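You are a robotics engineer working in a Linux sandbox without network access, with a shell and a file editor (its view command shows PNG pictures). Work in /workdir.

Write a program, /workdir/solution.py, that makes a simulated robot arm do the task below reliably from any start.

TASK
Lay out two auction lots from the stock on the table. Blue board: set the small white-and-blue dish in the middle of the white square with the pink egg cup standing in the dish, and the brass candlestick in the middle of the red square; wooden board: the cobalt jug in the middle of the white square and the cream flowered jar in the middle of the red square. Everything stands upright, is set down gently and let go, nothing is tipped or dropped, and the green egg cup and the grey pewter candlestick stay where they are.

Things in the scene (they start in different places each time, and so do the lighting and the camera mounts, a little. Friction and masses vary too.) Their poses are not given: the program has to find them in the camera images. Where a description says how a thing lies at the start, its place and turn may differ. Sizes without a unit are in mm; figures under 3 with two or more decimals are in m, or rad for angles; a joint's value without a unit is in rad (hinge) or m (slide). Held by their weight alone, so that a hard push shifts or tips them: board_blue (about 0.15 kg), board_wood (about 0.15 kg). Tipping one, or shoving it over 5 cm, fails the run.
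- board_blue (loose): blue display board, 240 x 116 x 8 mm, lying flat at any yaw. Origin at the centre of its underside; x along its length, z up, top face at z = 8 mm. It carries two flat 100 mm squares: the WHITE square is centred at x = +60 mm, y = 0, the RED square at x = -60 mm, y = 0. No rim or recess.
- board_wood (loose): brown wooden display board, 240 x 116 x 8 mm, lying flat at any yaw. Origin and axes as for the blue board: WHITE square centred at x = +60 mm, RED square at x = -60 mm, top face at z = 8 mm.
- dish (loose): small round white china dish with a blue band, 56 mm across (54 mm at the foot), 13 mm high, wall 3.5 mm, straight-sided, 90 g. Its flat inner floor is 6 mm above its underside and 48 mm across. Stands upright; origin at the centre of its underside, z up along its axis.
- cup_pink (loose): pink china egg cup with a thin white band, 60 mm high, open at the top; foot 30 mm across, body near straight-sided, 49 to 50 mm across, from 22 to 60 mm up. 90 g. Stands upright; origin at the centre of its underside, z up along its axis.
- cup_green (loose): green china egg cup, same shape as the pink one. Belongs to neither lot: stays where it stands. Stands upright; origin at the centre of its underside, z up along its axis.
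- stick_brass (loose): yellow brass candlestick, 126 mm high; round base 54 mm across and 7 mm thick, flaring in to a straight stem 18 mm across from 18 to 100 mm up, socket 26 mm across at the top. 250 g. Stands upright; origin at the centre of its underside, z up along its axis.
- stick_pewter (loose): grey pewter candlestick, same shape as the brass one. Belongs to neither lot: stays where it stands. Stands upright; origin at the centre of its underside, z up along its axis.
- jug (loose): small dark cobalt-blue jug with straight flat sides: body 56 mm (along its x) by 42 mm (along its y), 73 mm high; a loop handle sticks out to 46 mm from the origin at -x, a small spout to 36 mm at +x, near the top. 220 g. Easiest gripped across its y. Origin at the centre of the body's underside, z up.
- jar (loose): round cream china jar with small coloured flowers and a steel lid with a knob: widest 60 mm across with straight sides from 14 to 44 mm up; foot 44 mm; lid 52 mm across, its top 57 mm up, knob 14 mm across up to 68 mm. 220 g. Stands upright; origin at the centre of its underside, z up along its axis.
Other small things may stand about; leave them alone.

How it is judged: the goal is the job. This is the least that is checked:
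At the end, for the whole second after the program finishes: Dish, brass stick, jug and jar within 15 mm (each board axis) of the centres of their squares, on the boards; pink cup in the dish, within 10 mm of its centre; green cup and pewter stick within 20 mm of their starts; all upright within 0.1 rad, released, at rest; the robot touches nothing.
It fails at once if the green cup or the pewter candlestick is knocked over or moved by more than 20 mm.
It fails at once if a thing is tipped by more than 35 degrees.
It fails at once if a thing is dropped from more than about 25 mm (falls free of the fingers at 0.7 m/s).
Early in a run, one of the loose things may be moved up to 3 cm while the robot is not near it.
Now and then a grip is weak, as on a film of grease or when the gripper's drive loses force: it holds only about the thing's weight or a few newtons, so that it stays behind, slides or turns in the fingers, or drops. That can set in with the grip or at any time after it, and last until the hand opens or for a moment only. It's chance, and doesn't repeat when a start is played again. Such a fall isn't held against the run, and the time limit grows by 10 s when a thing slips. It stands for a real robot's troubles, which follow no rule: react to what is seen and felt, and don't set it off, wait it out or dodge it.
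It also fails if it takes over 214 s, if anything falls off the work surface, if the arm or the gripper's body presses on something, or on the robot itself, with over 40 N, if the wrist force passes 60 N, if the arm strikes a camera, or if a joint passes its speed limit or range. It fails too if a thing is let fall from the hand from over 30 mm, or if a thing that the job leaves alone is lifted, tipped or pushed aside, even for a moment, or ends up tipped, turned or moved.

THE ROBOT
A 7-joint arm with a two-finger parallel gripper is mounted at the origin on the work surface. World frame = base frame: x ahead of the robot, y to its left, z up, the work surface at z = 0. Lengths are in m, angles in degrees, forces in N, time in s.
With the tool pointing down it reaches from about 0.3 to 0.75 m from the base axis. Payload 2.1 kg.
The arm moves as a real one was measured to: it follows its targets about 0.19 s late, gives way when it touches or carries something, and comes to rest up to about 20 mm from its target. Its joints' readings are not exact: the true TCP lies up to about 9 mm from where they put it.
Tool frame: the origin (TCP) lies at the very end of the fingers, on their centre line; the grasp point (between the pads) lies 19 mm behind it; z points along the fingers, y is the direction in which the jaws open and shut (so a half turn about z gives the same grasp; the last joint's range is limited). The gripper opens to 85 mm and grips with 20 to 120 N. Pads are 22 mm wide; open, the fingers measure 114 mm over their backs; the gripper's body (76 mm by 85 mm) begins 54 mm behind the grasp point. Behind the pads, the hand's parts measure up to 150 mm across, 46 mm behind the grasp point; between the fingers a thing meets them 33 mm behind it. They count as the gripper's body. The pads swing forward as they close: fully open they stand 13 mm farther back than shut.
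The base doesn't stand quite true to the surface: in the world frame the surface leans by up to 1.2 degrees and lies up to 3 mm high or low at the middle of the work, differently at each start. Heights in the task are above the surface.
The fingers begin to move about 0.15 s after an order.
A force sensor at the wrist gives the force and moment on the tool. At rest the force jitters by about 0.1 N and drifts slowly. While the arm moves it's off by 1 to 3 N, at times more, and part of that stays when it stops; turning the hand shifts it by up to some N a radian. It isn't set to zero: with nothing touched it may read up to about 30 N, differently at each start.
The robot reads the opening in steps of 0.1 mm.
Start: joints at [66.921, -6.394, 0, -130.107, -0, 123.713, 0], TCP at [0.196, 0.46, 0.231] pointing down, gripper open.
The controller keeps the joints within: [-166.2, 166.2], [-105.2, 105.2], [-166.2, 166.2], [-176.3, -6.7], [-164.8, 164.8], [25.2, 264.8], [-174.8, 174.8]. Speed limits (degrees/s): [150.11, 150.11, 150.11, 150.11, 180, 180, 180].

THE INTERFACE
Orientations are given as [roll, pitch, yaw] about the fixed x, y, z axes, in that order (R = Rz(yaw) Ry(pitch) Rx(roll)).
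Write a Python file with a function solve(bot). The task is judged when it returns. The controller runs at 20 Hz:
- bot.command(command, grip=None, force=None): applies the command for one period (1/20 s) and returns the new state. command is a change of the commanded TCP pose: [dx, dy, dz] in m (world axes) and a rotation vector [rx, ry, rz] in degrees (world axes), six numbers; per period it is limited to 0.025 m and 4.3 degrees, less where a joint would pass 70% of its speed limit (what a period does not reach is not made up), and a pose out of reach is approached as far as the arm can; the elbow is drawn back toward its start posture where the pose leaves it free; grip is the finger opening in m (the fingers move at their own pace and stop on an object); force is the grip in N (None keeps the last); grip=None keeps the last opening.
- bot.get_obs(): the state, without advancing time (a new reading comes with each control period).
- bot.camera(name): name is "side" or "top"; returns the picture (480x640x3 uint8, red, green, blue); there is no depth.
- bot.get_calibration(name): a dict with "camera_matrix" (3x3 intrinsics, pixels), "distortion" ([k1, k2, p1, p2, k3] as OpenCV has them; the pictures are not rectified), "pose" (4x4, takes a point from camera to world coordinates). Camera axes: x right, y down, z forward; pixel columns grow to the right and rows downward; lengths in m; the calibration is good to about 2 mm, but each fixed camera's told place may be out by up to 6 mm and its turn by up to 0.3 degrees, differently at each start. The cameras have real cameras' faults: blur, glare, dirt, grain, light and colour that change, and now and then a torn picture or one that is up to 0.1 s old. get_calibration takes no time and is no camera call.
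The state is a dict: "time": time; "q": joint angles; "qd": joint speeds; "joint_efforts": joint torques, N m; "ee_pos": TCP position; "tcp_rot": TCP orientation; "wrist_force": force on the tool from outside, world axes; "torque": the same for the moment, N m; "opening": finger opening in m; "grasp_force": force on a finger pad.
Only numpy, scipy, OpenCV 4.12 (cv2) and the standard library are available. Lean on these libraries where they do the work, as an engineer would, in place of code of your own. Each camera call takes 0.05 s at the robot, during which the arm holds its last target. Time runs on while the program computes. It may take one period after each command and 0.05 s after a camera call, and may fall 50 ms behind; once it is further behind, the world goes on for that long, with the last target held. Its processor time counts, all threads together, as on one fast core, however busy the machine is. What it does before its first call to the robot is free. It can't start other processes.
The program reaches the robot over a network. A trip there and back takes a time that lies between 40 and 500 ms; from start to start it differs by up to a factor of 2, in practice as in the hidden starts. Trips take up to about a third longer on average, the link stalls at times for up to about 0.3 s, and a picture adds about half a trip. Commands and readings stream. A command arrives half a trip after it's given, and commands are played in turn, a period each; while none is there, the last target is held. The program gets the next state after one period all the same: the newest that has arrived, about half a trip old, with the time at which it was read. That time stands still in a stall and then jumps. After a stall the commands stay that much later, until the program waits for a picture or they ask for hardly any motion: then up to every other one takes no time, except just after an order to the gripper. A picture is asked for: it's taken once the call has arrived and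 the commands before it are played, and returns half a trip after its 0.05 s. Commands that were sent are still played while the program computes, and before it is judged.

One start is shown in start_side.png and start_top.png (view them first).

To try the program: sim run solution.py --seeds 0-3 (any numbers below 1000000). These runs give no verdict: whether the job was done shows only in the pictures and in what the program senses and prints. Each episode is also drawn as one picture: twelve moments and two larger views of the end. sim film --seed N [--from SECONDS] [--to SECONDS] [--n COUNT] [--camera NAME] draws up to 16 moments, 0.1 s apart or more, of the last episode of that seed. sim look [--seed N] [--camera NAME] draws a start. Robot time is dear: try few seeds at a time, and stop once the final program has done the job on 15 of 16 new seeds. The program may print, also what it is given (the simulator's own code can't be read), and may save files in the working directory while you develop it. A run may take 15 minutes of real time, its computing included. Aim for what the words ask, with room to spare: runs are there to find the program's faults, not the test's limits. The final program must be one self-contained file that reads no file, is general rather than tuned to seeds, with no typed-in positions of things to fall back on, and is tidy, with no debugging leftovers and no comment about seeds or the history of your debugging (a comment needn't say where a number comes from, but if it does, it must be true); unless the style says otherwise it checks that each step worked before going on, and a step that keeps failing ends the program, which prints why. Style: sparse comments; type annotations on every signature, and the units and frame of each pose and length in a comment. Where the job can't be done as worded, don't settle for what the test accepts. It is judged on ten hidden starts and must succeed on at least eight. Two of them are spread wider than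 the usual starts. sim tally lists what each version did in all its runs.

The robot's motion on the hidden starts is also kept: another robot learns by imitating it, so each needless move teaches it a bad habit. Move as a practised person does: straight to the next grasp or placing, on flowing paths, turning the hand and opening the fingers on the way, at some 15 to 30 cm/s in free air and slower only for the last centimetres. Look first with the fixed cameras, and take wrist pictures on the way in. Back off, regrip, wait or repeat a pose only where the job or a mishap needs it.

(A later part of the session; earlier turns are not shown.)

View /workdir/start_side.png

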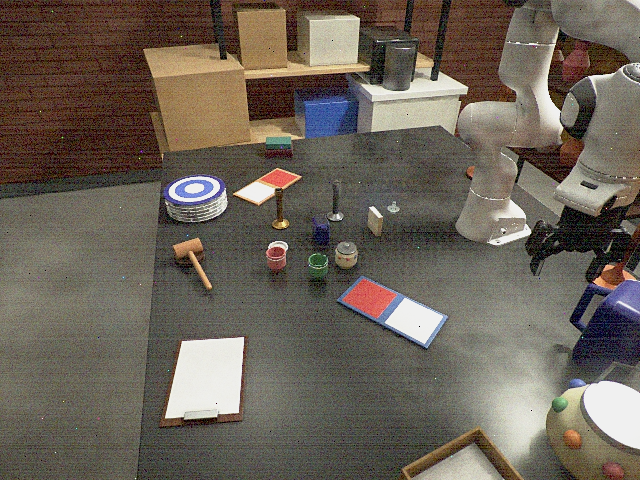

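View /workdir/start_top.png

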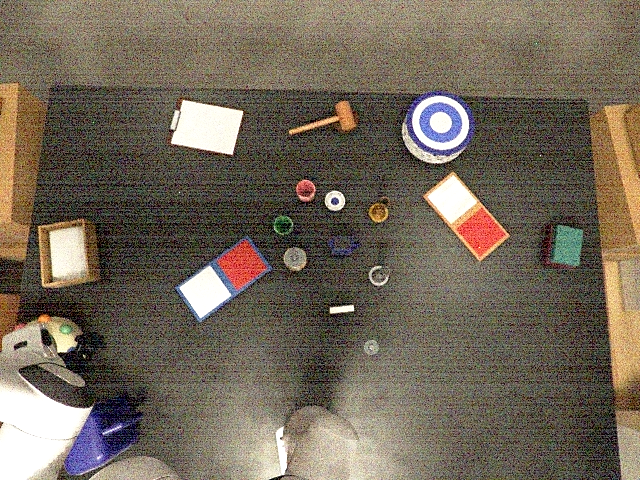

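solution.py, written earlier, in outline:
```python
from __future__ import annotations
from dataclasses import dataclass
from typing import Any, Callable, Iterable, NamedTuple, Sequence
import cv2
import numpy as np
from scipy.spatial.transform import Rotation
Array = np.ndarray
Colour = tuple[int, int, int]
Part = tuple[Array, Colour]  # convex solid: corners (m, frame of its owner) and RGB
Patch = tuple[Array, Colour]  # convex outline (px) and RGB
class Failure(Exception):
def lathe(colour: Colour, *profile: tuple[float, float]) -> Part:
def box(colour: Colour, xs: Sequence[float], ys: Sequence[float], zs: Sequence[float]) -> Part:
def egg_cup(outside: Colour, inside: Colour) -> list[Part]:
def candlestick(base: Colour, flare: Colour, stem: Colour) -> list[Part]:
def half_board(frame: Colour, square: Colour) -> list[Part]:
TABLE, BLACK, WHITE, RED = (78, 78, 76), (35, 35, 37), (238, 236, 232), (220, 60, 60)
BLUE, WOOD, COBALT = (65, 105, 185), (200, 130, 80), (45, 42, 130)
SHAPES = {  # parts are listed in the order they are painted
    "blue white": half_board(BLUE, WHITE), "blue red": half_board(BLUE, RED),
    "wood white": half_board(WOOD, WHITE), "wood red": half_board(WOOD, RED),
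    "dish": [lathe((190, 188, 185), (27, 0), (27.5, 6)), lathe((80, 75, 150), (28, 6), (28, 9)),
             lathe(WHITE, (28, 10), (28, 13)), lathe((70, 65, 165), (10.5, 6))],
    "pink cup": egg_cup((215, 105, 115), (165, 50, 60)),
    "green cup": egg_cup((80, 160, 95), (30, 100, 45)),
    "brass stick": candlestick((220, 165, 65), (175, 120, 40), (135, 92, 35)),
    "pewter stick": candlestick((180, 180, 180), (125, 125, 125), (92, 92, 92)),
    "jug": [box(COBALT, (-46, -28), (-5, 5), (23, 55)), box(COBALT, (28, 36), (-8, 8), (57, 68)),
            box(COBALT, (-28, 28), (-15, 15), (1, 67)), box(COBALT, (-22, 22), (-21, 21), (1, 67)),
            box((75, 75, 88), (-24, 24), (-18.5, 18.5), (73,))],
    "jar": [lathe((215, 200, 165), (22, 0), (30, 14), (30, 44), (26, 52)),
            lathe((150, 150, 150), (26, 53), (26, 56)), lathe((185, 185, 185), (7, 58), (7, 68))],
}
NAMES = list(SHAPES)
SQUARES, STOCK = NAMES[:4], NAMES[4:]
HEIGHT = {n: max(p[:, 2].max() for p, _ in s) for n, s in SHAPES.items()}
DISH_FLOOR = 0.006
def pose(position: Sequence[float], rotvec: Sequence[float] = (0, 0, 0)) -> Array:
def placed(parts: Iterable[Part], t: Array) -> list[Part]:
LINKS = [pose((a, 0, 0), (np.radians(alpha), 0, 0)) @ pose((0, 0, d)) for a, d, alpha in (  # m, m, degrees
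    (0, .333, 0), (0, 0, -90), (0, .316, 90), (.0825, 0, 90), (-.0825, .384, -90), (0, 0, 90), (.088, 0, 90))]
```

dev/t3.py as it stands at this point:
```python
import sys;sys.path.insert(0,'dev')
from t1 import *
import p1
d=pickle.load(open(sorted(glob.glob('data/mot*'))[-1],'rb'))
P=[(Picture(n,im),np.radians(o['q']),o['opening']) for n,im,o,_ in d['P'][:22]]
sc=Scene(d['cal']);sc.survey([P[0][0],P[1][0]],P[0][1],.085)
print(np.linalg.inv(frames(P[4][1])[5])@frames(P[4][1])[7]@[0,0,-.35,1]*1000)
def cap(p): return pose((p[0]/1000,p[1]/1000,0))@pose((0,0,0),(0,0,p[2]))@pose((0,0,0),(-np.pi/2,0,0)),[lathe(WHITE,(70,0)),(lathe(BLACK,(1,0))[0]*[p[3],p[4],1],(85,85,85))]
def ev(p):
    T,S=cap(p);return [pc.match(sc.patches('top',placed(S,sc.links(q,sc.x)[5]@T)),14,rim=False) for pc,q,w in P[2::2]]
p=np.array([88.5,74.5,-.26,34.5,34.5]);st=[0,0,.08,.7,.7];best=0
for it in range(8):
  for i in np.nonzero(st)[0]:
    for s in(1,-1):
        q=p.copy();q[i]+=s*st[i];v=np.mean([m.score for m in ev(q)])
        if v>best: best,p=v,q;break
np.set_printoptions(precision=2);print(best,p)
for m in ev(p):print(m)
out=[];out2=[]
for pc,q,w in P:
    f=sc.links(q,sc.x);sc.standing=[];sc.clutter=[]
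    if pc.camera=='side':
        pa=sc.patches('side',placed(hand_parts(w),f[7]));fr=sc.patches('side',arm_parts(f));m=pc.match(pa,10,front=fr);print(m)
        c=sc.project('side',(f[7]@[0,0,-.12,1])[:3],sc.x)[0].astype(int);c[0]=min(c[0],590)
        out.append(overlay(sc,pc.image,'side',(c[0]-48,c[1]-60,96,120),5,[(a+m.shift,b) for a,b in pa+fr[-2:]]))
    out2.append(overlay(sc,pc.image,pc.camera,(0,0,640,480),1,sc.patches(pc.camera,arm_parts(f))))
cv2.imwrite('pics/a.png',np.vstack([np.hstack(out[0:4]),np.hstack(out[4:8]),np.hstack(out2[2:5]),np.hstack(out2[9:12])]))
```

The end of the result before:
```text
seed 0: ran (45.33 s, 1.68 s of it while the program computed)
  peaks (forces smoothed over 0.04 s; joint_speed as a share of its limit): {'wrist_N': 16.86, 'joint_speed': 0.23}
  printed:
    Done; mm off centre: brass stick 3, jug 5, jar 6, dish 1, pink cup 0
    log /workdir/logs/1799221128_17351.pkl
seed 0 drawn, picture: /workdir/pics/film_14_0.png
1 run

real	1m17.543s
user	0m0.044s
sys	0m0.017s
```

View /workdir/pics/film_14_0.png

```bash
cd /workdir; cat > dev/an.py <<'E'
import sys;sys.path.insert(0,'.')
import pickle,glob
from solution import *
np.set_printoptions(precision=1,suppress=True,linewidth=200)
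f=sys.argv[1] if len(sys.argv)>1 else sorted(glob.glob('logs/*'))[-1]
d=pickle.load(open(f,'rb'));S=d['steps'];print('lag',d['lag'],d['x'][:22]*1000)
for n,t0,t1,k,a in d['ev']:
    if n=='put' and t0<1.5 or n=='put' and k==0: continue
    if n=='look': a=sorted(x[:3]+x[-2:] for x in a)
    if n=='pick': a=a[0][0],a[0][1]*[1e3,1e3,1e3,57.3],round(a[0][2]*1e3),round(float(a[0][3])*1e3)
    if n=='see_wrist' and a[1]: continue
    print(f'{t0:5.1f}-{t1:5.1f} {k:4d}',n,a)
N=len(S);W=1900;im=np.full((1300,W,3),255,np.uint8);x=np.arange(N)*W/N
ee=np.array([np.r_[s[0]['ee_pos'],np.radians(s[0]['tcp_rot'][2])] for s in S]);T=np.array([s[1] for s in S]);F=np.array([s[0]['wrist_force'] for s in S])
tr=np.array([s[2] for s in S]);
def pl(y0,v,s,c,g=None):
    if g:
        for k in(-2,-1,0,1,2):cv2.line(im,(0,int(y0+k*g*s)),(W,int(y0+k*g*s)),(220,220,220))
    cv2.polylines(im,[np.c_[x,y0-np.clip(v*s,-260,260)].astype(np.int32)],0,c,1,cv2.LINE_AA)
pl(250,T[:,2]*1e3,1,(0,0,0),50);pl(250,ee[:,2]*1e3,1,(255,0,0));pl(250,np.array([s[0]['opening'] for s in S])*1e3,1,(0,150,0));pl(250,np.array([s[0]['grasp_force'] for s in S]),1,(0,0,255))
for k,y in((0,450),(1,650),(2,850)):
    pl(y,np.clip((ee[:,k]-T[:,k])*1e3,-12,12),8,(0,0,255),5);pl(y,tr[:,k]*1e3,8,(0,150,0))
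for k,c in enumerate(((0,0,255),(0,150,0),(255,0,0))):pl(1180,F[:,k]-F[0,k],12,c,5)
for k in range(0,N,50):cv2.putText(im,str(k),(int(k*W/N),1290),0,.4,(0,0,0))
for p in d['pics']:cv2.line(im,(int(p[3]*W/N),0),(int(p[3]*W/N),1300),(200,200,120))
cv2.imwrite('pics/a.png',im)
E
python3 dev/an.py
```

View /workdir/pics/a.png

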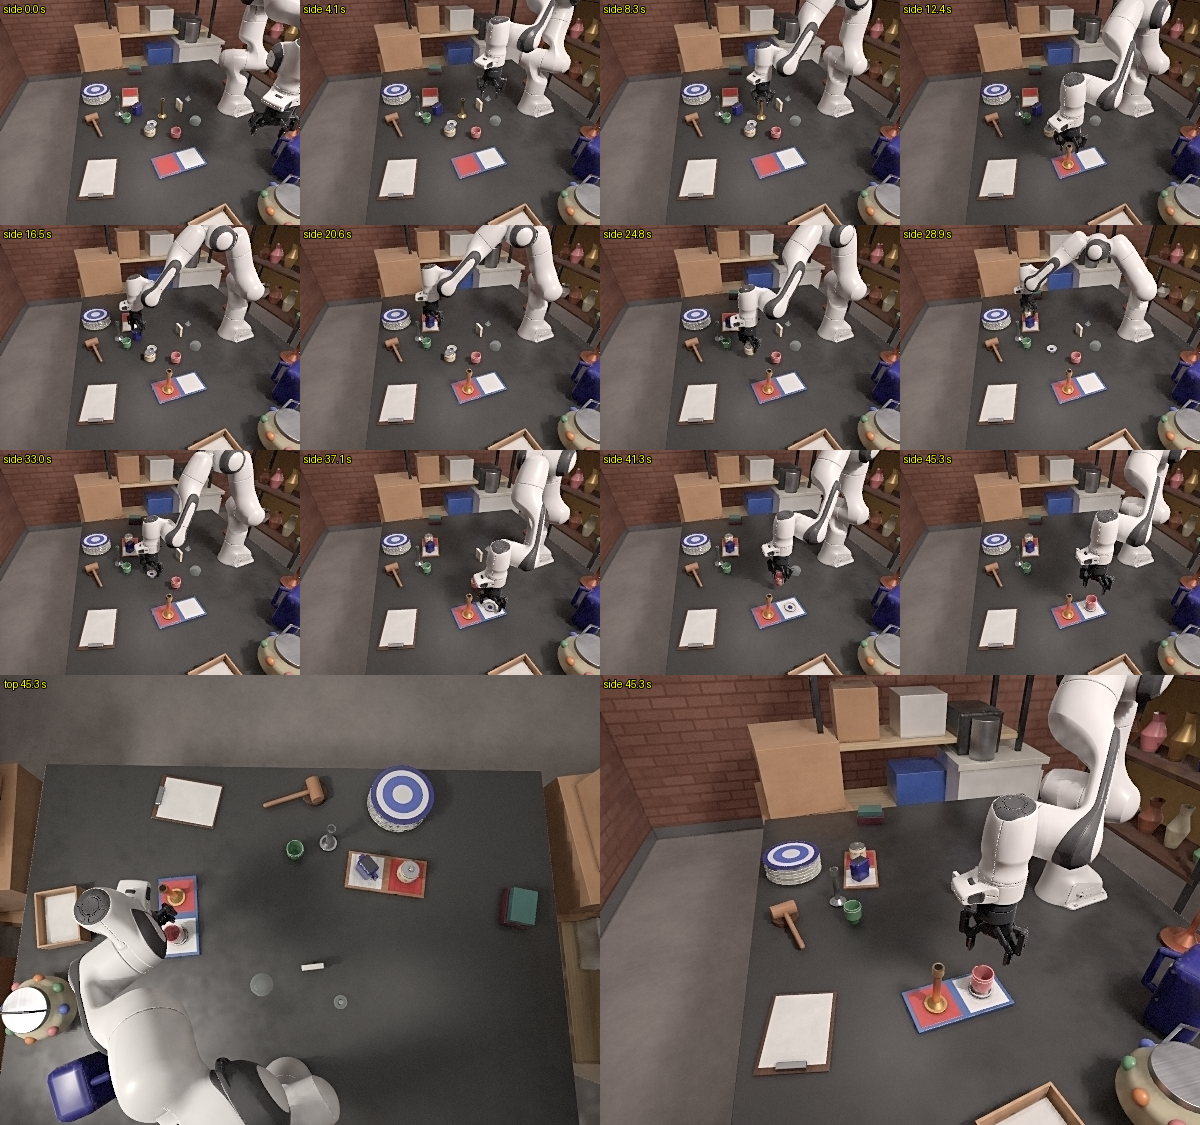

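```text
lag 7 [ 0.7  2.1  3.3 -0.5 -0.7 -1.9 -1.1  0.3 -4.3  1.9  1.7  2.2  1.9 -2.7 10.1  0.7  4.1  3.5 -1.5  8.9  0.7  0.1]
  0.0-  1.2    0 survey []
  5.9-  5.9   66 put ('brass stick', array([ 0.5, -0. ]))
  5.3-  5.9   66 look ['blued', 'blute', 'brack', 'dissh', 'greup', 'jarar', 'jugug', 'pewck', 'pinup', 'wooed', 'woote']
  7.9-  8.2  103 look ['blued', 'blute', 'wooed', 'woote']
  7.9-  8.5  109 close ['brass stick']
  1.2-  8.5  109 pick ('brass stick', array([441.3, -26.4,  92.2,  66.9]), 58, 66)
 10.6- 11.4  167 touch_down [array([0.5, 0.3, 0.1, 1.2])]
 11.5- 11.8  168 look ['blued', 'dissh', 'greup', 'jarar', 'jugug', 'pewck', 'pinup', 'wooed', 'woote']
 11.4- 12.0  169 let_go ['brass stick', 0.05]
 14.7- 15.0  223 look ['brack', 'dissh', 'greup', 'jarar', 'jugug', 'pewck', 'pinup']
 16.1- 16.4  244 look ['blued', 'blute', 'wooed', 'woote']
 16.0- 16.7  250 close ['jug']
 12.0- 16.7  250 pick ('jug', array([583.6, -88.6,  38. ,  37.9]), 74, 37)
 18.0- 18.7  289 touch_down [array([ 0.6, -0.2,  0. ,  0.7])]
 18.7- 19.0  290 look ['blued', 'blute', 'brack', 'dissh', 'greup', 'jarar', 'pinup', 'wooed']
 18.7- 19.1  291 let_go ['jug', 0.066]
 21.4- 21.7  336 look ['brack', 'greup', 'jarar', 'jugug', 'pewck', 'pinup']
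 23.1- 23.6  362 look ['blued', 'blute', 'wooed', 'woote']
 23.0- 23.8  367 close ['jar']
 19.1- 23.8  367 pick ('jar', array([553.1, 118. ,  20. ,  37.9]), 85, 35)
 26.8- 27.7  444 touch_down [array([ 0.6, -0.3,  0. ,  0.7])]
 27.7- 28.2  445 look ['blued', 'blute', 'brack', 'dissh', 'greup', 'jugug', 'pewck', 'pinup', 'woote']
 27.7- 28.4  447 let_go ['jar', 0.08399999999999999]
 30.9- 31.4  497 look ['brack', 'dissh', 'greup', 'jarar', 'jugug', 'pewck', 'pinup']
 33.0- 33.5  527 look ['blued', 'blute', 'wooed', 'woote']
 33.0- 33.8  533 close ['dish']
 28.4- 33.8  533 pick ('dish', array([522. ,  37.4,  -0.8,  42.9]), 85, 52)
 35.7- 36.3  583 touch_down [array([0.4, 0.3, 0. , 0.7])]
 36.3- 36.6  584 look ['blued', 'brack', 'greup', 'jarar', 'jugug', 'pewck', 'pinup', 'wooed', 'woote']
 36.3- 36.8  585 let_go ['dish', 0.08]
 38.0- 38.3  609 look ['brack', 'dissh', 'greup', 'jarar', 'jugug', 'pinup']
 39.8- 40.1  639 look ['blued', 'wooed', 'woote']
 39.8- 40.4  645 close ['pink cup']
 36.8- 40.4  645 pick ('pink cup', array([423.2, 175.4,  30.6,  42.9]), 82, 42)
 41.8- 42.4  683 touch_down [array([0.4, 0.3, 0. , 0.7])]
 42.4- 42.7  684 look ['blued', 'blute', 'brack', 'greup', 'jarar', 'jugug', 'pewck', 'wooed', 'woote']
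 42.4- 42.8  685 let_go ['pink cup', 0.07400000000000001]
 43.5- 43.8  699 look ['blued', 'blute', 'brack', 'dissh', 'greup', 'jarar', 'jugug', 'pewck', 'pinup', 'wooed', 'woote']
  0.0- 43.8  699 run []
```

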